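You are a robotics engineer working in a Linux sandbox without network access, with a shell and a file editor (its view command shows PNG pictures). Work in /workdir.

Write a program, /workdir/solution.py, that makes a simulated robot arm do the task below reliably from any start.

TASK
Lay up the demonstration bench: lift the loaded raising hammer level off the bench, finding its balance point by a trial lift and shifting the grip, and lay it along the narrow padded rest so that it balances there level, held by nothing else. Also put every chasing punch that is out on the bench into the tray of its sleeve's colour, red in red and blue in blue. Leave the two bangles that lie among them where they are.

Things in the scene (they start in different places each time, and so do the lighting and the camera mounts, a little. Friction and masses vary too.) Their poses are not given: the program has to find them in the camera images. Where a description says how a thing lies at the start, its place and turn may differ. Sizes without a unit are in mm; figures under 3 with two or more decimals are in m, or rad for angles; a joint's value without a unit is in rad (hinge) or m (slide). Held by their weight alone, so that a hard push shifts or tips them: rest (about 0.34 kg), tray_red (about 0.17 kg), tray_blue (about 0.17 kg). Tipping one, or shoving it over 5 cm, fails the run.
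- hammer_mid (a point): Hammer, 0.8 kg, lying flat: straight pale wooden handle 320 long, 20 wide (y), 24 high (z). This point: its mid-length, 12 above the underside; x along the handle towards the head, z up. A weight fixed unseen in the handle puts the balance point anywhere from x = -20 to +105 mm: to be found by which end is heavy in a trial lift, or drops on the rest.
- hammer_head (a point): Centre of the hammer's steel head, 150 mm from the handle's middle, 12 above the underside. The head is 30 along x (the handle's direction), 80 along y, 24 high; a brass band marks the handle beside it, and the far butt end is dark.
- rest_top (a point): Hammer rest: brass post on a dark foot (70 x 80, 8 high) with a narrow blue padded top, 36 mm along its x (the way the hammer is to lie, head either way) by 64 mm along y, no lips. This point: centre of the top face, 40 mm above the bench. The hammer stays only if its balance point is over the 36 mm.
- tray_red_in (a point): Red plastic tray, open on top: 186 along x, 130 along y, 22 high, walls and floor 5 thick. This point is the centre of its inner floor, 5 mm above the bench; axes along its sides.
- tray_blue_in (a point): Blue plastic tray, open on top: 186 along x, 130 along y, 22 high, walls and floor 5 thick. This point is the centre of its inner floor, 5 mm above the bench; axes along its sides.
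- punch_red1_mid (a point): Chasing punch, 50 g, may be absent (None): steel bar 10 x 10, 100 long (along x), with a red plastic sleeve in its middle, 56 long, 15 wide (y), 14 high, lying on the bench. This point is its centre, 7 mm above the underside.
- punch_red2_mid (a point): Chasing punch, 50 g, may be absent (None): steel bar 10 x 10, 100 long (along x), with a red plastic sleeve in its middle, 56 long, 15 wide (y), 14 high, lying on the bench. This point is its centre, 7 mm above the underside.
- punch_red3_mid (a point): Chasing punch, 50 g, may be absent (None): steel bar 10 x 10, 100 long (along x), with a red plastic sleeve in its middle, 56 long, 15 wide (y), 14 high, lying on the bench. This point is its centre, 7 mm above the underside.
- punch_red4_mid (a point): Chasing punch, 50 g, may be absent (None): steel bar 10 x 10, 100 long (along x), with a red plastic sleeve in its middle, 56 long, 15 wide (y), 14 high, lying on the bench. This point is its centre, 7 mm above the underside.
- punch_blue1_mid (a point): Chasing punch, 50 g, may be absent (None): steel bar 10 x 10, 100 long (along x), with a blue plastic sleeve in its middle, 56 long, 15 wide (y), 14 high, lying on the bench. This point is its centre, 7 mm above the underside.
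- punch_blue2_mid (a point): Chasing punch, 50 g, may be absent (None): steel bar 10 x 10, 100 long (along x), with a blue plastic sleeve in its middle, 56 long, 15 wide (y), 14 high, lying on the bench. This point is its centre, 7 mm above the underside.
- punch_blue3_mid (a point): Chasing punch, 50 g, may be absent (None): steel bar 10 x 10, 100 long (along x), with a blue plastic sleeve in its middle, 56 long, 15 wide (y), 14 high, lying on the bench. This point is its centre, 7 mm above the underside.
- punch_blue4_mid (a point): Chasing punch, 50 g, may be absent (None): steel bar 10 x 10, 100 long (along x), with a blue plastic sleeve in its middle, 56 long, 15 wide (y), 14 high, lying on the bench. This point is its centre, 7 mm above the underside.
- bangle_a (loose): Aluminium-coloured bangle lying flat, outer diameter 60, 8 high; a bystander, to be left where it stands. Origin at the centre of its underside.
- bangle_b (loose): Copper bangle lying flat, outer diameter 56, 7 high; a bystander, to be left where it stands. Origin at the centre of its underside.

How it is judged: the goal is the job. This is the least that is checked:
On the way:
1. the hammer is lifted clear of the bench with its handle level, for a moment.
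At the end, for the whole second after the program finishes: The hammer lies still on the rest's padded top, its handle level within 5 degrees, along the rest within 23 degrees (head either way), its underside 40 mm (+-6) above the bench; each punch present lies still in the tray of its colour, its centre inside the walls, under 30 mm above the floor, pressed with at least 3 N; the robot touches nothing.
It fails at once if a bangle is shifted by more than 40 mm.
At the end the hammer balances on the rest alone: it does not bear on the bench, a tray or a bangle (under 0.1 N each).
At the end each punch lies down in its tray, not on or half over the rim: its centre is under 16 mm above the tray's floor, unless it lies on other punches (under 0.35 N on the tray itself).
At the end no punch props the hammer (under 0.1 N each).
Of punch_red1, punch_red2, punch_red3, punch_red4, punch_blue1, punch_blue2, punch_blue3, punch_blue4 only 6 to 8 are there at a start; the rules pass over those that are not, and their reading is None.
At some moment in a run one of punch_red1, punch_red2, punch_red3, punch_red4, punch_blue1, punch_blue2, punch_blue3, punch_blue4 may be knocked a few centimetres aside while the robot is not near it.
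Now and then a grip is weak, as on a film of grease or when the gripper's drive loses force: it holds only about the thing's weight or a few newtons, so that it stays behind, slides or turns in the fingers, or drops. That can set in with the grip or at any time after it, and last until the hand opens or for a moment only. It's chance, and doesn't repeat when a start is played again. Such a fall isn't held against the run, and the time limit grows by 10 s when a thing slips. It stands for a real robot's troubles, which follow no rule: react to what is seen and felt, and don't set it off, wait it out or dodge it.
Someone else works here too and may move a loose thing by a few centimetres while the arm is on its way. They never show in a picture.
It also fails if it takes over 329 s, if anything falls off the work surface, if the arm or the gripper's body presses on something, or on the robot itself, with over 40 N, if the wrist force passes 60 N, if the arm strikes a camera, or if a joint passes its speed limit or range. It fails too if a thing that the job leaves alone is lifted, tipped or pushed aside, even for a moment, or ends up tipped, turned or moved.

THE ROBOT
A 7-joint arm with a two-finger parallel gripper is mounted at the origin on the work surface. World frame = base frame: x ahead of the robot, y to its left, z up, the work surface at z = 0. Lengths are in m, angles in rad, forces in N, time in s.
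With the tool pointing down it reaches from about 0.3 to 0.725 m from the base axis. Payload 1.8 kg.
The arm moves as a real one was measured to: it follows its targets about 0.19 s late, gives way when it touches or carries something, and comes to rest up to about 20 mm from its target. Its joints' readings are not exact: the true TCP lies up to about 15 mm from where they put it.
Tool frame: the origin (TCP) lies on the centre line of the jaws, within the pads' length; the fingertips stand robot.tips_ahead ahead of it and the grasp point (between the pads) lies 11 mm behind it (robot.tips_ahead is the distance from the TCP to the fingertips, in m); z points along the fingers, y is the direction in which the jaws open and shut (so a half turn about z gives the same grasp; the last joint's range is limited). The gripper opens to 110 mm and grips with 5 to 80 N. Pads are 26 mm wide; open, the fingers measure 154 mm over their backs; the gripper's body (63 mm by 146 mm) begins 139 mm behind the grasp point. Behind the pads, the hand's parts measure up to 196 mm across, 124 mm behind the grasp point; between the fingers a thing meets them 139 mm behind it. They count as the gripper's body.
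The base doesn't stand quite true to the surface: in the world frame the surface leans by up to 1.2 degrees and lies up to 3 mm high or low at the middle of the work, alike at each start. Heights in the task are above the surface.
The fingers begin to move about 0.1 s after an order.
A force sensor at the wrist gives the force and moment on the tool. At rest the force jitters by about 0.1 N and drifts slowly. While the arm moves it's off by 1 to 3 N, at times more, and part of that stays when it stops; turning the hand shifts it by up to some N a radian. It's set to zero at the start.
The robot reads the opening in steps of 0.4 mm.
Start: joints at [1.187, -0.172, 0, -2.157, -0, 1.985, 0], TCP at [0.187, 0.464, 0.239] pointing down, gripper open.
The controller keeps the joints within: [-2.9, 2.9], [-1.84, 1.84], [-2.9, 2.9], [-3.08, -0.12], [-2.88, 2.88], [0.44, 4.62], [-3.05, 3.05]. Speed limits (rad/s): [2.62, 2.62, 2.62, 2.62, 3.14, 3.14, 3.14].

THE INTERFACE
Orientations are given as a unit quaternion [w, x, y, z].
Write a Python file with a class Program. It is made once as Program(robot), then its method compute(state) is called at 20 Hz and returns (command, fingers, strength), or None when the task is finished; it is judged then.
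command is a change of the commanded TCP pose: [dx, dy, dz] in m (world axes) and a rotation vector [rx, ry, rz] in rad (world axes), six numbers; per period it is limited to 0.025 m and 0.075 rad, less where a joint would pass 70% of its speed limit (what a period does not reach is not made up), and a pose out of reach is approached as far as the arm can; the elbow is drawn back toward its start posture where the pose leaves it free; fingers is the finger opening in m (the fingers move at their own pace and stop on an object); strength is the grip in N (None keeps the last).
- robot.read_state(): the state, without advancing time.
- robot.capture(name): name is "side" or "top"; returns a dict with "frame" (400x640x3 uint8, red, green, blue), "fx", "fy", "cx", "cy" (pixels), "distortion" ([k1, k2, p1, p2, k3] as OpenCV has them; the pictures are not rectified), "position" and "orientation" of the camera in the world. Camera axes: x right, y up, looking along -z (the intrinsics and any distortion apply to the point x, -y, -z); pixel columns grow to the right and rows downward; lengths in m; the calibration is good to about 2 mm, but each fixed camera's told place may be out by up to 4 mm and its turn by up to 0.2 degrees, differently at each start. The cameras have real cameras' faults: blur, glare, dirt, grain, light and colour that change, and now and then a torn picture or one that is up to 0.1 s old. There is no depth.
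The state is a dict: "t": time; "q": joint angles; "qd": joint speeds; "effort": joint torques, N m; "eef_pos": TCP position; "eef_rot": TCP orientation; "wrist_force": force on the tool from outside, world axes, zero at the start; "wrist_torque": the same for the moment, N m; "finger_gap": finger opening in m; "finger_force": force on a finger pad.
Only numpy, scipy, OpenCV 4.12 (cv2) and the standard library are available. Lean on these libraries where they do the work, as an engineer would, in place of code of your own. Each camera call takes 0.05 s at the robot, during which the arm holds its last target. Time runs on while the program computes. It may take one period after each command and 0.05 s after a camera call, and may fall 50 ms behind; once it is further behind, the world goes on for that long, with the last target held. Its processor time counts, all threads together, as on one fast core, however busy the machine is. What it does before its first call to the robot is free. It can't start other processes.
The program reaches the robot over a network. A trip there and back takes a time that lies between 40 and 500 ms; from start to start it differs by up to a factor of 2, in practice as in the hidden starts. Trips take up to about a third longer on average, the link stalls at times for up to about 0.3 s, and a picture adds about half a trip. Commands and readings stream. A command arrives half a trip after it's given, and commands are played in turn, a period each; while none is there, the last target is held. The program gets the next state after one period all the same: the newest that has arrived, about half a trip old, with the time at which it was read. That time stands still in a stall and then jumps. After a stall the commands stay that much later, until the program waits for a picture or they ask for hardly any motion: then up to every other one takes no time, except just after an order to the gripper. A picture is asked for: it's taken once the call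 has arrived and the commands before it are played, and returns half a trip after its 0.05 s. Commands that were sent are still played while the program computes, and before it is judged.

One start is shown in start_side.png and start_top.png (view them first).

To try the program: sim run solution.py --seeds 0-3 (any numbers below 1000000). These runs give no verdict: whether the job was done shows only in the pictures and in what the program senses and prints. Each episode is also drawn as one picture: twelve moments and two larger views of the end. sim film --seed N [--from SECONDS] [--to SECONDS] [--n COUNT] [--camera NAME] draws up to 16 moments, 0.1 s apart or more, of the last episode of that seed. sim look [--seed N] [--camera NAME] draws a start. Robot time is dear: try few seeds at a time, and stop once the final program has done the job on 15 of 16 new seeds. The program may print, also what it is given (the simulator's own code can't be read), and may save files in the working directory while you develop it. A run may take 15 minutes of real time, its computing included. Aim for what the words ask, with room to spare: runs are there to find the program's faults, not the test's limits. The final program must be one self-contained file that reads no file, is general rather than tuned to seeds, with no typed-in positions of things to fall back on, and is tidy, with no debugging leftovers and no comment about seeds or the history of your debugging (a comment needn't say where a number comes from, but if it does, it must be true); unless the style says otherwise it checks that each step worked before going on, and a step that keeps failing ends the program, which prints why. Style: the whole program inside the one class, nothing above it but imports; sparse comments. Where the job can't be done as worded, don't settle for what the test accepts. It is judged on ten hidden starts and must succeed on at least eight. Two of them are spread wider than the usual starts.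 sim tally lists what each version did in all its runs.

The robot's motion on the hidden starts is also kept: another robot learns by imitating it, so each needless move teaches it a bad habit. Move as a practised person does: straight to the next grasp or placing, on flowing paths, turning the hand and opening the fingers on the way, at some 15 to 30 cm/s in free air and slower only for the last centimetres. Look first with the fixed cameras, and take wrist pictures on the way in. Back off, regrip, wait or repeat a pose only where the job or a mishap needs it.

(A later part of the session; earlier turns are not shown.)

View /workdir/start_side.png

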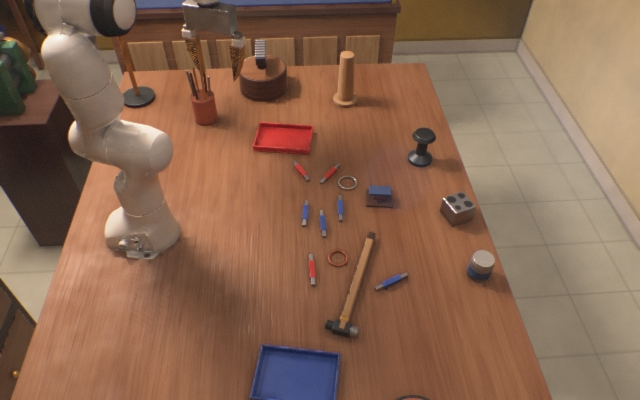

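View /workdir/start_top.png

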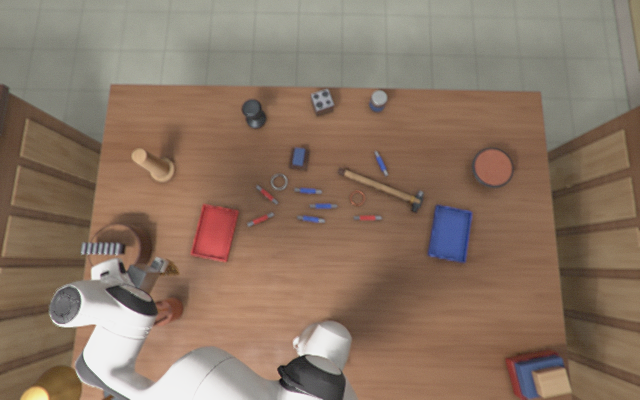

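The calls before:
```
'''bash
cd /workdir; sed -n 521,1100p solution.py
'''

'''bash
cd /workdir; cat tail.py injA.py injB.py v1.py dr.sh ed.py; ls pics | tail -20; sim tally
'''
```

```text
        self.drag, self.rate, self.trim = np.zeros(7), np.zeros(7), np.zeros(6)
        self.wanted = deque(maxlen=30)
        self.lag, self.pinned = 8, False
        self.opening, self.strength = state["finger_gap"], 25
        self.tare = np.zeros(4)

    def servo(self):
        """The next command: the aim, plus what friction and load will cost, plus a slow trim on the rest."""
        self.correction += np.clip(self.bias_rows(self.joints) @ self.bias - self.correction, -0.002, 0.002)
        turn = self.lean * Rotation.from_euler("ZYX", [self.yaw, self.pitch, np.pi])
        tips = self.aim + [0, 0, self.bench(self.aim)]
        position = tips - turn.apply([0, 0, self.robot.tips_ahead]) - self.correction[:3]
        turn = Rotation.from_rotvec(-self.correction[3:]) * turn

        reached = self.tool_pose(self.joints)
        at_tcp = self.jacobian(self.joints, reached[0])
        at_flange = self.jacobian(self.joints, reached[0] - reached[1].apply([0, 0, self.TOOL]))
        inverse = np.linalg.pinv(at_tcp, 0.01)
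        step = inverse @ self.difference((position, turn), reached)
        step -= (np.eye(7) - inverse @ at_tcp)[:, 2] * 0.03 * self.joints[2]
        self.joints = self.joints + step
        step = step * (not self.pinned)
        change = 0.6 * (step / self.DT - self.rate)
        self.rate = self.rate + change
        self.drag = np.clip(self.drag + np.clip(step / 0.003, -0.5, 0.5), -1, 1)
        self.lift += np.clip(self.load - self.lift, -1.5, 1.5)
        stiffness, damping, inertia = (joint + at_flange.T @ flange @ at_flange
                                       for joint, flange in (self.STIFFNESS, self.DAMPING, self.INERTIA))
        torque = (self.FRICTION * self.drag + self.CABLE_SPRING * self.joints + (self.SAG + self.lift) * at_tcp[2]
                  + (damping - 0.085 * stiffness) @ self.rate + 0.8 * inertia @ np.clip(change / self.DT, -2, 2))
        lead = at_tcp @ np.linalg.solve(stiffness, torque)

        self.wanted.append((position, turn))
        actual = (self.state["eef_pos"], Rotation.from_quat(self.state["eef_rot"], scalar_first=True))
        misses = np.array([self.difference(self.wanted[max(0, len(self.wanted) - 1 - age)], actual)
                           for age in (self.lag - 4, self.lag, self.lag + 6)])
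        miss = np.clip(0, misses.min(0), misses.max(0))
        fresh = self.state["t"] > self.latest(2)[0]["t"]
        if fresh and not self.pinned and self.state["wrist_force"][2] - self.tare[0] + self.lift < 3:
            bound = np.repeat([0.005, 0.02], 3)
            self.trim = np.clip(self.trim + 0.035 * np.clip(miss, -bound, bound), -4 * bound, 4 * bound)

        extra = lead + self.trim
        command = self.difference((position + extra[:3], Rotation.from_rotvec(extra[3:]) * turn), self.sent)
        command /= max(1, np.linalg.norm(command[:3]) / 0.024, np.linalg.norm(command[3:]) / 0.073)
        self.sent = (self.sent[0] + command[:3], Rotation.from_rotvec(command[3:]) * self.sent[1])
        return command

    @staticmethod
    def difference(a, b):
        return np.r_[a[0] - b[0], (a[1] * b[1].inv()).as_rotvec()]

    # ---------------------------------------------------------------- where the hand really is

    def links(self, joints):
        frames = [np.eye(4)]
        for (a, d, alpha), angle in zip(self.LINKS, joints):
            c, s, ca, sa = np.cos(angle), np.sin(angle), np.cos(np.radians(alpha)), np.sin(np.radians(alpha))
            frames.append(frames[-1] @ [[c, -s, 0, a], [s * ca, c * ca, -sa, -sa * d], [s * sa, c * sa, ca, ca * d], [0, 0, 0, 1]])
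        return np.array(frames[1:])

    def tool_pose(self, joints):
        flange = self.links(joints)[-1]
        return flange[:3, 3] + self.TOOL * flange[:3, 2], Rotation.from_matrix(flange[:3, :3])

    def jacobian(self, joints, point):
        links = self.links(joints)
        return np.hstack([np.cross(links[:, :3, 2], point - links[:, :3, 3]), links[:, :3, 2]]).T

    def bias_rows(self, joints, along=0.0):
        """How the joint offsets and the camera's misplacement move and turn a point on the tool's axis."""
        flange = self.links(joints)[-1]
        point = flange[:3, 3] + (self.TOOL + along) * flange[:3, 2]
        field = np.kron(np.eye(6, 3), [1, (point[0] - 0.5) / 0.25, point[1] / 0.35])
        return np.hstack([self.jacobian(joints, point), field])

    def hand_pose(self, state):
        error = self.bias_rows(state["q"]) @ self.bias
        turn = Rotation.from_rotvec(error[3:]) * Rotation.from_quat(state["eef_rot"], scalar_first=True)
        return state["eef_pos"] + error[:3], turn.as_matrix()

    def tips(self, state=None):
        tcp, axes = self.hand_pose(state or self.state)
        point = tcp + self.robot.tips_ahead * axes[:, 2]
        return point - [0, 0, self.bench(point)]

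    def learn(self, rows, surprise, noise):
        """Kalman update of the hand's calibration; outliers are ignored."""
        spread = rows @ self.doubt @ rows.T + noise ** 2 * np.eye(len(rows))
        if surprise @ np.linalg.solve(spread, surprise) < 16:
            gain = self.doubt @ rows.T @ np.linalg.inv(spread)
            self.bias = self.bias + gain @ surprise
            self.doubt = self.doubt - gain @ rows @ self.doubt

    def learn_height(self, height, noise):
        self.learn(self.bias_rows(self.state["q"])[2:3], np.array([height - self.tips()[2]]), noise)

    def doubt_at(self, xy):
        """Standard deviation of the hand's true place, were it at this point of the bench."""
        joints = self.joints.copy()
        joints[0] += np.arctan2(xy[1], xy[0]) - np.arctan2(self.aim[1], self.aim[0])
        for _ in range(3):
            tcp = self.tool_pose(joints)[0]
            joints += np.linalg.pinv(self.jacobian(joints, tcp), 0.01) @ np.r_[xy - tcp[:2], -tcp[2], 0, 0, 0]
        rows = self.bias_rows(joints)[:3]
        return np.sqrt(np.diag(rows @ self.doubt @ rows.T))

    def learn_hand(self, view):
        tcp, axes = self.hand_pose(view.state)
        rows = self.bias_rows(view.state["q"], -0.08)
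        ray = tcp - 0.08 * axes[:, 2] - view.eye
        rows = rows[:2] - np.outer(ray[:2] / ray[2], rows[2])
        spans = np.clip(3 * np.sqrt(np.diag(rows @ self.doubt @ rows.T)), 0.008, 0.024)
        shift, fit = self.fit_edges([view], self.hand_shape(view.state["finger_gap"]), tcp, axes, np.eye(6)[:2], spans, masked=False)
        speed = np.linalg.norm(self.jacobian(view.state["q"], tcp)[:3] @ view.state["qd"])
        if fit > 1.4:
            self.learn(rows, shift, 0.0015 + 0.08 * speed)

    # ---------------------------------------------------------------- keeping track of the scene

    def snap(self, name):
        shot = self.robot.capture(name)
        state = dict(self.robot.read_state(), finger_gap=self.state["finger_gap"])
        self.cameras[name] = self.make_view(name, shot, state)
        return self.cameras[name]

    def best_camera(self):
        """The camera from which the arm now hides least of the punches to come, the next one above all."""
        def worth(name):
            view = copy(self.cameras[name])
            view.state = self.state
            view.arm = self.arm_mask(view)
            return sum(0.4 ** rank for rank, p in enumerate(queue) if self.visible(view, p) > 0.9)

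        queue = sorted(self.waiting(), key=self.effort)
        return max(("side", "top"), key=worth)

    def first_look(self):
        """Finds everything, and lines the top camera up with the side camera."""
        side, top = self.snap("side"), self.snap("top")
        trip = (top.state["t"] - side.state["t"] - 0.05) / 1.5
        self.lag = int(np.clip(round((0.2 + trip) / self.DT), 5, 18))
        seen = [[self.refine(p, [view], 0.005, 0.1) for p in self.find_punches(view)[:6] if p.score > 0.25] for view in (side, top)]
        shifts = [a.xy - b.xy for a in seen[0] for b in seen[1] if a.colour == b.colour and np.linalg.norm(a.xy - b.xy) < 0.025]
        if shifts:
            self.camera_shift["top"] = np.r_[np.median(shifts, 0), 0]
            top.eye, top.maps = top.eye + self.camera_shift["top"], None
        views = [side, top]
        for _ in range(4):
            self.update_fixtures(views)
            self.update_hammer(views, thorough=True)
            if len(self.fixtures) == 6:
                self.empty = {view.name: self.maps(view)["grey"] for view in views}, {c: copy(self.fixtures[c]) for c in self.COLOURS}
                self.update_punches(views)
                if len(self.punches) >= 6:
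                    break
            views = [self.snap("side"), self.snap("top")]
        lacking = {"hammer", "rest", *self.COLOURS} - set(self.fixtures)
        if lacking:
            raise RuntimeError(f"cannot find: {sorted(lacking)}")
        self.clutter = self.clutter_map(views[1])
        self.note(f"{len(self.punches)} punches are out on the bench")

    def look(self, *names, thorough=False, holding=False):
        views = [self.snap(name) for name in names]
        if names[0] == "side":
            self.learn_hand(views[0])
        self.update_fixtures(views)
        if not holding:
            self.update_hammer(views, thorough)
            self.update_punches(views)
        return views

    def clutter_map(self, view):
        """Distance to the nearest bulky metal or dark thing that is no part of the job."""
        maps = self.maps(view)
        bulky = cv2.morphologyEx(np.uint8((maps["blue"] > 0.25) | (maps["light"] < -0.7)), cv2.MORPH_OPEN, np.ones((9, 9)))
        for thing in [*self.fixtures.values(), *self.punches]:
            u, v, _ = self.outline(thing, self.thing("", np.r_[self.AREA[0], 0]))
            outline = cv2.convexHull(np.int32(np.c_[u, v] / self.CELL))
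            cv2.fillConvexPoly(bulky, outline, 0)
            cv2.polylines(bulky, [outline], True, 0, 13)
        return cv2.distanceTransform(1 - bulky, cv2.DIST_L2, 3) * np.float32(self.CELL)

    def visible(self, view, thing):
        """The share of a thing's outline that is in the picture and not behind the arm."""
        origin, axes = self.frame(thing)
        pixels = self.project(view, origin + np.vstack([part.points[::4] for part in self.shapes[thing.kind]]) @ axes.T)
        return 1 - cv2.remap(view.arm, np.float32(pixels[None]), None, cv2.INTER_NEAREST, borderValue=1).mean()

    def update_fixtures(self, views):
        searches = {"rest": (self.find_rest, 0.3, 0.008, 0.2)}
        for colour in self.COLOURS:
            searches[colour] = (lambda view, c=colour: self.find_tray(view, c), 0.45, 0.012, 0.08)
            searches[colour + " bangle"] = (lambda view, c=colour: self.find_bangle(view, c), 0.13, 0, 0)
        for name, (find, least, span, swing) in searches.items():
            known = self.fixtures.get(name)
            found = [t for view in views for t in find(view)[:2] if t.score > least and self.visible(view, t) > 0.7]
            if not found or known and min(np.linalg.norm(t.xy - known.xy) for t in found) < 0.013:
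                continue
            best = max(found, key=lambda t: t.score)
            if span:
                self.refine(best, views, span, swing)
            if known is None:
                self.fixtures[name] = best
            elif 0.008 < np.linalg.norm(best.xy - known.xy) < 0.1:
                if not span or best.fit > self.refine(copy(known), views, 0.003, 0.02).fit + 0.15:
                    self.note(f"the {best.kind} has moved by {1000 * np.linalg.norm(best.xy - known.xy):.0f} mm")
                    vars(known).update(vars(best))

    def update_hammer(self, views, thorough):
        """Tracks the hammer on the bench; if thorough, searches everywhere and for every way it could lie."""
        known = self.fixtures.get("hammer")
        if known and not thorough and (known.lift or len(views) == 1 and self.visible(views[0], known) < 0.9):
            return
        starts = [pose for view in views for pose in self.find_hammer(view)] if thorough else []
        for lift in ((0.0, 0.04) if thorough else (0.0,)) if known else ():
            starts.append(self.scan(partial(self.hammer_score, views, lift=lift), [known.xy], np.arange(-60, 61, 10),
                                    np.arange(-56, 57, 7), np.degrees(known.yaw) + np.arange(-24, 25, 4))[0][0])
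        options = []
        for start in starts:
            stances = {(0.0, 0.0)}
            if thorough and known:
                stances |= {self.stance(self.thing("hammer", start), self.balance + shift) for shift in (-0.05, 0, 0.05)}
            for lift, pitch in stances:
                reach = 40 if thorough else 12
                pose, score = self.scan(partial(self.hammer_score, views, lift=lift, pitch=pitch), [start], np.arange(-reach, reach + 1, 4),
                                        np.arange(-12, 13, 3), np.degrees(start[2]) + np.arange(-3, 4, 1.5))[0]
                options.append(self.refine(self.thing("hammer", pose, score=score, lift=lift, pitch=pitch), views, 0.004, 0.02))
        best = max(options, key=lambda t: t.score + 0.2 * t.fit - 0.02 * bool(t.pitch), default=None)
        if best and best.score > 0.1 and best.fit > 1.25:
            if known is None:
                self.fixtures["hammer"] = best
            elif len(views) > 1 or np.linalg.norm(best.xy - known.xy) > 0.008:
                vars(known).update(vars(best), tries=known.tries)

    def stance(self, hammer, balance):
        """Lift and pitch with which the hammer would come to lie on the things under it."""
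        props = [np.array([[-0.16, 0], [0.165, 0]])]
        for other in [*self.fixtures.values(), *self.punches]:
            if other.kind != "hammer":
                u, v, height = self.outline(other, hammer)
                props.append(np.c_[u, height][(np.abs(u) < 0.16) & (np.abs(v) < np.where(u > 0.138, 0.036, 0.007))])
        props = np.vstack(props)
        left, right = props[props[:, 0] < balance][:, None], props[props[:, 0] >= balance]
        slopes = (right[:, 1] - left[..., 1]) / (right[:, 0] - left[..., 0])
        lifts = left[..., 1] - slopes * left[..., 0]
        best = np.argmax(lifts + slopes * balance)
        return round(lifts.flat[best], 3), round(-np.arctan(slopes.flat[best]), 2)

    def outline(self, thing, origin):
        """A thing's edge points along and across another thing, and their heights."""
        points = np.vstack([part.points for part in self.shapes[thing.kind]])
        u, v = self.local(origin, thing.xy + self.turned(points[:, :2], thing.yaw)).T
        return u, v, points[:, 2] + thing.lift

    def update_punches(self, views):
        """Matches the punches seen with those remembered; what is out of sight is taken to be where it was."""
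        self.looks += 1
        unseen, fresh = list(self.punches), []
        for punch in self.spot_punches(views):
            if not self.twin(punch, 0.003) and self.refine(punch, views, 0.005, 0.1).fit * punch.score ** 0.3 < 1.2:
                continue
< truncated lines 264-335 >
...ay, where only its steel ends stand out."""
        chart = self.new_steel(view, colour)

        def score(poses):
            ends = np.minimum(*[self.probe(chart, poses, (35 * side, 44 * side), (-1.5, 1.5)) for side in (-1, 1)])
            return ends - np.max([self.probe(chart, poses, [x], [0]) for x in (-16, 0, 16)], 0)

        return score

    def search_tray(self, colour, views):
        """The likeliest punch in or on a tray that is not yet accounted for; the top view counts for more."""
        tray, found = self.fixtures[colour], []
        taken = np.vstack([np.zeros((1, 2))] + [self.spine(p)[[1, -2]] for p in self.punches])
        for view in views:
            score = self.tray_scorer(view, colour)
            ends = [xy for xy in self.peaks(view, self.new_steel(view, colour), 0.005, 100, 0.03)
                    if (np.abs(self.local(tray, xy)) < (0.11, 0.085)).all()][:10]
            for pose, _ in self.scan(score, ends, [-39, 39], [0], np.arange(0, 180, 4)):
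                pose, value = self.scan(score, [pose], np.arange(-6, 7, 2), np.arange(-4, 5, 2), np.degrees(pose[2]) + np.arange(-4, 5, 2))[0]
                punch = self.thing("punch", self.as_seen(view, pose[None], -0.007)[0], colour=colour, score=value, lift=0.005, sightings=2)
                punch.home = bool(self.inside(punch, tray, 0.002).all())
                shared = sum(self.distance(end[None], taken) < 0.012 for end in self.spine(punch)[[1, -2]])
                sleeve = self.probe(self.maps(view)[colour], pose[None], (-18, 0, 18), [0])[0]
                credible = value > 0.13 and shared < 2 if punch.home else value > 0.2 and not shared and sleeve > 0.3
                if credible and self.visible(view, punch) > 0.9 and not self.overlaps(punch, self.punches):
                    found.append((value + 0.3 * (view.name == "top") - 0.3 * shared, punch))
        return max(found, key=lambda item: item[0])[1] if found else None

    def inside(self, punch, tray, margin):
        return (np.abs(self.local(tray, self.spine(punch))) < np.array([0.088, 0.06]) + margin).all(1)

    def overlaps(self, punch, others):
        return any(self.distance(self.spine(punch)[3:-3], self.spine(other)[3:-3]) < 0.011 for other in others)

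    def is_clutter(self, punch):
        """Whether a supposed punch is part of the hammer, the rest, a bangle, a tray or a punch in a tray."""
        hammer, spine = self.fixtures["hammer"], self.spine(punch)
        u, v = self.local(hammer, spine).T
        on_hammer = (np.abs(u) < 0.17) & (np.abs(v) < 0.018 + hammer.lift / 2) | (np.abs(u - 0.15) < 0.025 + hammer.lift) & (np.abs(v) < 0.055)
        near = [np.linalg.norm(t.xy - punch.xy) < 0.036 for t in self.fixtures.values() if t.kind in ("rest", "bangle")]
        in_own_tray = self.inside(punch, self.fixtures[punch.colour], 0.016)[6]
        return (on_hammer.mean() > 0.6 or in_own_tray or any(near) and punch.score < 0.4 or np.linalg.norm(punch.xy) > 0.78
                or self.overlaps(punch, [p for p in self.punches if p.home]))

    # ---------------------------------------------------------------- shapes

    @staticmethod
    def prism(lower, upper, weight=1.0, step=0.004):
        """Convex part between two polygons: its face planes and points along its edges."""
        lower, upper = np.array(lower, float), np.array(upper, float)
        starts = np.vstack([lower, upper, lower])
        ends = np.vstack([np.roll(lower, 1, 0), np.roll(upper, 1, 0), upper])
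        points, tangents = [], []
        for a, b in zip(starts, ends):
            length = np.linalg.norm(b - a)
            n = max(1, round(length / step))
            points.append(a + np.outer((np.arange(n) + 0.5) / n, b - a))
            tangents.append(np.tile((b - a) / length, (n, 1)))
        planes = np.unique(ConvexHull(starts).equations.round(7), axis=0)
        return SimpleNamespace(points=np.vstack(points), tangents=np.vstack(tangents), planes=planes, weight=weight)

    def box(self, xs, ys, zs, weight=1.0, step=0.004):
        """Box part from its extents in mm."""
        corners = [(xs[0], ys[0]), (xs[1], ys[0]), (xs[1], ys[1]), (xs[0], ys[1])]
        return self.prism(*[np.array([(x, y, z) for x, y in corners]) / 1000 for z in zs], weight, step)

    def make_shapes(self):
        box = self.box
        turn = np.linspace(0, 2 * np.pi, 16, endpoint=False)
        ring = [np.c_[0.03 * np.cos(turn), 0.03 * np.sin(turn), np.full(16, z)] for z in (0, 0.008)]
        return {
            "punch": [box((-28, 28), (-7.5, 7.5), (0, 14)), box((-50, 50), (-5, 5), (2, 12))],
            "hammer": [box((-135, 160), (-10, 10), (0, 24), step=0.007), box((-160, -135), (-10, 10), (0, 24), 2.0, 0.002),
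                       box((135, 165), (-40, 40), (0, 24), 1.5)],
            "rest": [box((-18, 18), (-32, 32), (34, 40), 2.0), box((-35, 35), (-40, 40), (0, 8))],
            "tray": [box((-93, 93), (-65, 65), (0, 22), step=0.008)],
            "bangle": [self.prism(*ring)],
        }

    def hand_shape(self, gap):
        half = 500 * gap
        parts = [self.box(*self.BODY, 0.5, 0.006)]
        for side in (1, -1):
            faces = [np.array([(x, side * (half + y), z) for y, z in self.FINGER]) / 1000 for x in (-13, 13)]
            xs, ys, zs = self.CARRIAGE
            parts += [self.prism(*faces), self.box(xs, side * (half + np.array(ys)), zs)]
        return parts

    def bench(self, xy):
        return self.BENCH[0] + np.asarray(xy)[..., :2] @ self.BENCH[1:]

    def thing(self, kind, pose, **details):
        return self.Thing(kind, np.array(pose[:2], float), float(pose[2]), **details)

    def frame(self, thing):
        turn = self.lean * Rotation.from_euler("ZY", [thing.yaw, thing.pitch])
        return np.r_[thing.xy, self.bench(thing.xy) + thing.lift], turn.as_matrix()

    @staticmethod
    def turned(points, yaw):
        c, s = np.cos(yaw), np.sin(yaw)
        return np.asarray(points) @ np.array([[c, s], [-s, c]])

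    def local(self, thing, xy):
        return self.turned(xy - thing.xy, -thing.yaw)

    @staticmethod
    def wrap(angle, period=np.pi):
        return (angle + period / 2) % period - period / 2

    # ---------------------------------------------------------------- pictures

    def make_view(self, name, shot, state):
        axes = Rotation.from_quat(shot["orientation"], scalar_first=True).as_matrix() * [1, -1, -1]
        lens = np.array([[shot["fx"], 0, shot["cx"]], [0, shot["fy"], shot["cy"]], [0, 0, 1]])
        view = SimpleNamespace(name=name, axes=axes, lens=lens, distortion=np.array(shot["distortion"], float),
                               eye=shot["position"] + self.camera_shift[name], rgb=shot["frame"], state=state, maps=None)
        view.tones = np.log(cv2.GaussianBlur(view.rgb.astype(np.float32), (0, 0), 0.7) + 12)
        view.arm = self.arm_mask(view)
        return view

    @staticmethod
    def project(view, points):
        rays = (np.atleast_2d(points) - view.eye) @ view.axes
        return cv2.projectPoints(rays, np.zeros(3), np.zeros(3), view.lens, view.distortion)[0][:, 0]

    def arm_mask(self, view):
        """Pixels that the arm may cover."""
        mask = np.zeros(view.rgb.shape[:2], np.uint8)
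        links = self.links(view.state["q"])
        tcp, axes = self.hand_pose(view.state)
        spots = [(links[link] @ np.r_[point, 1])[:3] for link, point, _ in self.ARM]
        for a, b, (_, _, radius) in zip(spots, spots[1:], self.ARM):
            centres = np.linspace(a, b, 7)
            for pixel, depth in zip(self.project(view, centres), (centres - view.eye) @ view.axes[:, 2]):
                cv2.circle(mask, pixel.clip(-3000, 3000).astype(int), int(view.lens[0, 0] * radius / depth), 1, -1)
        for part in self.hand_shape(view.state["finger_gap"]):
            outline = cv2.convexHull(self.project(view, tcp + part.points @ axes.T).round().astype(np.int32))
            cv2.fillConvexPoly(mask, outline, 1)
            cv2.polylines(mask, [outline], True, 1, 3)
        return mask

    def maps(self, view):
        """The view seen from straight above, as maps of how its colour differs from the bench's."""
        if view.maps is None:
            cell, corner = self.CELL, np.array(self.AREA[0])
            size = tuple(((self.AREA[1] - corner) / cell).astype(int))
            plane = np.c_[cell * np.r_[np.eye(2), [self.BENCH[1:]]], np.r_[corner, self.bench(corner) + 0.01] - view.eye]
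            grid = cv2.initUndistortRectifyMap(view.lens, view.distortion, np.linalg.inv(view.axes.T @ plane),
                                               np.eye(3), size, cv2.CV_32FC1)
            rgb = cv2.remap(view.rgb, *grid, cv2.INTER_LINEAR, borderMode=cv2.BORDER_REPLICATE)
            hidden = cv2.remap(view.arm, *grid, cv2.INTER_NEAREST, borderValue=1) > 0
            tones = np.log(cv2.GaussianBlur(rgb.astype(np.float32), (0, 0), 0.8) + 12)
            small = cv2.resize(np.where(hidden[..., None], np.median(rgb[~hidden][::7], 0).astype(np.uint8), rgb),
                               None, fx=0.25, fy=0.25, interpolation=cv2.INTER_AREA)
            ground = np.log(cv2.resize(cv2.medianBlur(small, 27), size).astype(np.float32) + 12)
            r, g, b = cv2.split((tones - ground) * ~hidden[..., None])
            grey = tones.min(2) - tones.max(2)
            grey[hidden] = np.median(grey[::5, ::5])
            view.maps = {"red": 2 * (r - g), "blue": b - r, "pale": 1.5 * g - 0.5 * r, "light": (r + g + b) / 3,
                         "grey": grey, "hidden": hidden.astype(np.float32)}
            view.maps["steel"] = np.clip(b - r, 0, 0.6) + np.clip(-view.maps["light"], 0, 0.6)
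        return view.maps

    def probe(self, chart, poses, xs, ys):
        """Mean of a map over a patch of points (mm, in the frame of each pose)."""
        u, v = (np.float32(np.meshgrid(xs, ys)) / np.float32(1000 * self.CELL)).reshape(2, 1, -1)
        x, y = np.float32((poses[:, :2] - self.AREA[0]) / self.CELL).T[..., None]
        c, s = np.float32([np.cos(poses[:, 2:]), np.sin(poses[:, 2:])])
        return cv2.remap(chart, x + c * u - s * v, y + s * u + c * v, cv2.INTER_LINEAR,
                         borderMode=cv2.BORDER_REPLICATE).mean(1)

    @staticmethod
    def as_seen(view, poses, lift):
        """Where things raised by `lift` appear on a view's maps."""
        return np.c_[poses[:, :2] + (poses[:, :2] - view.eye[:2]) * lift / (view.eye[2] - lift), poses[:, 2]]

    def peaks(self, view, chart, size, count, floor=0.0):
        """Centres of the strongest blobs of about the given size within the arm's range."""
        sigma = size / self.CELL
        chart = chart * (1 - self.maps(view)["hidden"])
        blobs = cv2.GaussianBlur(chart, (0, 0), sigma) - cv2.blur(chart, (int(4 * sigma) * 2 + 1,) * 2)
        rows, columns = np.nonzero((blobs == cv2.dilate(blobs, np.ones((9, 9)))) & (blobs > floor))
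        xy = np.c_[columns, rows][np.argsort(-blobs[rows, columns])] * self.CELL + self.AREA[0]
        return xy[np.abs(np.linalg.norm(xy, axis=1) - 0.53) < 0.28][:count]

    def scan(self, score, centres, along, across, yaws):
        """The best pose and its score round each centre, best first (shifts in mm, yaws in degrees)."""
        u, v, yaw = np.reshape(np.meshgrid(np.divide(along, 1000), np.divide(across, 1000), np.radians(yaws)), (3, -1))
        steps = np.c_[u * np.cos(yaw) - v * np.sin(yaw), u * np.sin(yaw) + v * np.cos(yaw), yaw]
        found = []
        for centre in centres:
            poses = steps + np.r_[centre[:2], 0]
            scores = score(poses)
            found.append((poses[scores.argmax()], float(scores.max())))
        return sorted(found, key=lambda item: -item[1])

    def edge_profiles(self, view, parts, origin, axes, motions, masked):
        """Edge strength across each visible model edge point, and its shift in pixels per unit motion."""
        points = np.vstack([part.points for part in parts])
        tangents = np.vstack([part.tangents for part in parts])
        weights = np.concatenate([np.full(len(part.points), part.weight) for part in parts])
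        rays = (view.eye - origin) @ axes - points
        rays /= np.linalg.norm(rays, axis=1, keepdims=True)
        seen = np.ones(len(points), bool)
        for part in parts:
            rate = rays @ part.planes[:, :3].T + 1e-12
            reach = -(points @ part.planes[:, :3].T + part.planes[:, 3] + 3e-4) / rate
            seen &= np.where(rate < 0, reach, 0).max(1) >= np.where(rate > 0, reach, np.inf).min(1)
        points, tangents, weights = origin + points[seen] @ axes.T, tangents[seen] @ axes.T, weights[seen]
        pixels = self.project(view, points)
        along = self.project(view, points + 0.001 * tangents) - pixels
        along /= np.linalg.norm(along, axis=1, keepdims=True) + 1e-9
        normals = along[:, ::-1] * [1, -1]
        shifts = np.array([((self.project(view, points + 0.001 * (m[:3] + np.cross(m[3:], points - origin))) - pixels)
                            * normals).sum(1) * 1000 for m in motions])
        inside = pixels.clip(0, np.array(view.arm.shape[::-1]) - 1)
        usable = (inside == pixels).all(1)
        if masked:
            usable &= view.arm[inside[:, 1].astype(int), inside[:, 0].astype(int)] == 0
        lines = pixels[:, None] + normals[:, None] * np.arange(-25, 26)[:, None] / 2
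        tones = sum(cv2.remap(view.tones, np.float32(lines + k * along[:, None]), None, cv2.INTER_LINEAR,
                              borderMode=cv2.BORDER_REPLICATE) for k in (-1, 0, 1)) / 3
        step = tones[:, 2:] - tones[:, :-2]
        strength = np.linalg.norm(2.5 * step - 1.7 * step.mean(2, keepdims=True), axis=2)
        profiles = strength / (strength + np.median(strength.max(1)))
        return profiles[usable] * weights[usable, None], shifts[:, usable]

    def fit_edges(self, views, parts, origin, axes, motions, spans, masked=True):
        """How far along each motion the model best lies on the pictures' edges, and how well."""
        found = [self.edge_profiles(view, parts, origin, axes, motions, masked) for view in views]
        profiles, shifts = np.vstack([f[0] for f in found]), np.hstack([f[1] for f in found])
        best, spans = np.zeros(len(spans)), np.array(spans)
        if len(profiles) < 20:
            return best, 0.0
        ticks = np.linspace(-1, 1, {2: 15, 3: 9}.get(len(spans), 5))
        grid = np.reshape(np.meshgrid(*[ticks] * len(spans)), (len(spans), -1)).T
        rows = np.tile(np.arange(len(profiles), dtype=np.float32), (len(grid), 1))
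        for scale in (1, 0.35, 0.12):
            trials = best + grid * spans * scale
            scores = cv2.remap(np.float32(profiles), np.float32(24 + 2 * trials @ shifts), rows, cv2.INTER_LINEAR,
                               borderMode=cv2.BORDER_REPLICATE).mean(1)
            best = trials[scores.argmax()]
        return best, float(scores.max() / profiles.mean())

    def refine(self, thing, views, span, swing):
```

```text


_Base = Program
class Program(_Base):
    def __init__(s, robot):
        s.L=[];s.V=[];s.H=[];s.K=[]
        super().__init__(robot)
    def make_view(s,name,shot,st):
        import copy
        s.V.append((name,shot,st,s.bias.copy(),copy.deepcopy((s.fixtures,s.punches,s.camera_shift))))
        return super().make_view(name,shot,st)
    def learn(s,rows,surprise,noise):
        s.K.append((s.state['t'],rows,surprise,noise,s.bias.copy(),s.state));super().learn(rows,surprise,noise)
    def compute(s,st):
        try: r=super().compute(st)
        except Exception:
            import traceback;print(traceback.format_exc());r=None
        ax=s.hand_pose(st)[1]
        s.L.append((st,s.aim.copy(),s.tips(),s.yaw,ax,s.trim.copy(),s.opening,s.sent,s.joints.copy(),s.drag.copy(),s.lift,s.wanted[-1] if s.wanted else None))
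        if r is None:
            import pickle,time
            f='log/r%d.pkl'%(time.time()*1000%1e9);print(f,'lag',s.lag,'bias',(s.bias*1000).round(1).tolist())
            pickle.dump((s.L,s.V,s.K,(s.fixtures,s.punches,s.bias)),open(f,'wb'))
        return r

_B2=Program
class Program(_B2):
    nrest=0;nput=0;drop=None
    def put_on_rest(s,h,g):
        s.nrest+=1
        if s.nrest==1: g.offset+=0.035*(1 if s.balance>.04 else -1)
        if s.nrest==2: g.offset-=0.035*(1 if s.balance>.04 else -1)
        yield from super().put_on_rest(h,g)
    def put_in_tray(s,p,g):
        s.nput+=1
        if s.nput in(1,2):
            t=s.fixtures[p.colour];s.punches.remove(p)
            if s.nput==1: yield from s.glide(t.xy+s.turned([0,.045*np.sign(-t.xy[1]*np.cos(t.yaw))],t.yaw),.035,s.nearest_yaw(t.yaw+1.3,t.xy),0,over=.075,clear=.04)
            else:
                xy=t.xy+s.turned([0,.078*np.sign(-t.xy[1]*np.cos(t.yaw))],t.yaw)
                yield from s.glide(xy,.03,s.nearest_yaw(t.yaw,t.xy),0,over=.075,clear=.04)
            yield from s.pause(.3);yield from s.release(.03);s.note('INJECT drop');return False
        return (yield from super().put_in_tray(p,g))

_B2=Program
class Program(_B2):
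    nrest=0;nclose=0;dropat=None;forced=False;nput=0
    def close(s,t,g,st):
        if t.kind=='hammer':
            s.nclose+=1
            if s.nclose==1: st=14;s.note('INJECT feeble')
        return (yield from super().close(t,g,st))
    def put_on_rest(s,h,g):
        s.nrest+=1
        if s.nrest==1: s.dropat=s.state['t']+1.2
        yield from super().put_on_rest(h,g)
    def put_in_tray(s,p,g):
        s.nput+=1
        if s.nput==2: s.dropat=s.state['t']+1.1
        return (yield from super().put_in_tray(p,g))
    def servo(s):
        c=super().servo()
        if s.dropat:
            if s.state['t']>s.dropat+.25: s.opening=0;s.dropat=None;s.note('INJECT drop')
            elif s.state['t']>s.dropat: s.opening=.03
        return c
import pickle,sys,numpy as np,cv2
from t5 import *; from plot import plot
L,V,K,fin=pickle.load(open(sys.argv[1],'rb'))
a,b=(float(x) for x in sys.argv[2:4])
P=Program(Rob(None));ims=[]
for i,(name,shot,st,bias,mem) in enumerate(V):
    if a<=st['t']<=b:
        j=i+1
        while j<len(V) and V[j][2]['t']-V[j-1][2]['t']<.6 and V[j][0]=='top': j+=1
        P.fixtures,P.punches=(V[j][4] if j<len(V) else fin)[:2];P.camera_shift=mem[2];P.bias=bias
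        v=P.make_view(name,shot,st)
        im=draw(P,v,(190,80),(300,320),1.6) if name=='side' else draw(P,v,(170,30),(300,320),1.6)
        cv2.putText(im,'%d: %.1f'%(i,st['t']),(5,20),0,.7,(255,255,255),2);ims.append(im)
ims=ims[:16];ims+=[ims[0]*0]*(-len(ims)%4)
cv2.imwrite('d0.png',np.vstack([np.hstack(ims[i:i+4]) for i in range(0,len(ims),4)]))
L=[l for l in L if a<=l[0]['t']<=b];t=[l[0]['t'] for l in L]
aim=np.array([l[1] for l in L]);tp=np.array([l[2] for l in L]);sp=np.linalg.norm(np.gradient(tp,axis=0),axis=1)*20
plot([('z',t,np.c_[aim[:,2],tp[:,2]].clip(-1,.1)*1000),('xy err',t,np.clip(tp[:,:2]-np.roll(aim,8,0)[:,:2],-.012,.012)*1000),('speed',t,sp.clip(0,.45)),('trim',t,[l[5][:3]*1000 for l in L]),('tilt',t,[l[4][:2,2] for l in L]),('F',t,[l[0]['wrist_force'] for l in L]),('T',t,[l[0]['wrist_torque'] for l in L]),('gap',t,[(min(l[0]['finger_gap'],.06),l[6],l[0]['finger_force']/1500) for l in L])],'p0.png',H=180)
cat solution.py tail.py > dev.py; sim run dev.py --seeds $1
s=open('solution.py').read()
def rep(a,b):
    global s
    assert s.count(a)>=1,a
    s=s.replace(a,b)
def between(a,b,new):
    global s
    i=s.index(a);j=s.index(b,i);s=s[:i]+new+s[j:]
def save(): open('solution.py','w').write(s)
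film_22_2.png
film_22_3.png
film_26_0.png
film_26_3.png
film_26_4.png
film_26_5.png
film_30_6.png
film_30_7.png
film_30_8.png
film_30_9.png
film_34_10.png
film_34_11.png
film_34_7.png
film_34_9.png
film_36_12.png
film_36_13.png
film_38_14.png
film_38_15.png
look_1.png
look_2.png
version 1, grab.py: 2 runs, on seeds 0-1; peak wrist force 0 N, highest fall 0 mm, largest shift of a thing to be left alone 0 mm
version 2, grab.py: 14 runs, on seeds 2-15; peak wrist force 0 N, highest fall 0 mm, largest shift of a thing to be left alone 0 mm
version 3, ex1.py: 2 runs, on seeds 0-1; peak wrist force 18 N, highest fall 0 mm, largest shift of a thing to be left alone 0 mm
version 4, dev.py: 2 runs, on seeds 0-1; peak wrist force 14 N, highest fall 0 mm, largest shift of a thing to be left alone 0 mm
version 5, dev.py: 2 runs, on seeds 2-3; peak wrist force 17 N, highest fall 8 mm, largest shift of a thing to be left alone 0 mm
version 6, dev.py: 4 runs, on seeds 0,3-5; peak wrist force 11 N, highest fall 0 mm, largest shift of a thing to be left alone 0 mm
version 7, dev.py: 4 runs, on seeds 6-9; peak wrist force 11 N, highest fall 1 mm, largest shift of a thing to be left alone 0 mm
version 8, dev.py: 4 runs, on seeds 7,9-11; peak wrist force 13 N, highest fall 0 mm, largest shift of a thing to be left alone 0 mm
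version 9, devA.py: 2 runs, on seeds 12-13; peak wrist force 13 N, highest fall 22 mm, largest shift of a thing to be left alone 0 mm
version 10, devB.py: 2 runs, on seeds 14-15; peak wrist force 11 N, highest fall 50 mm, largest shift of a thing to be left alone 140 mm
The program as it stands hasn't run.
```

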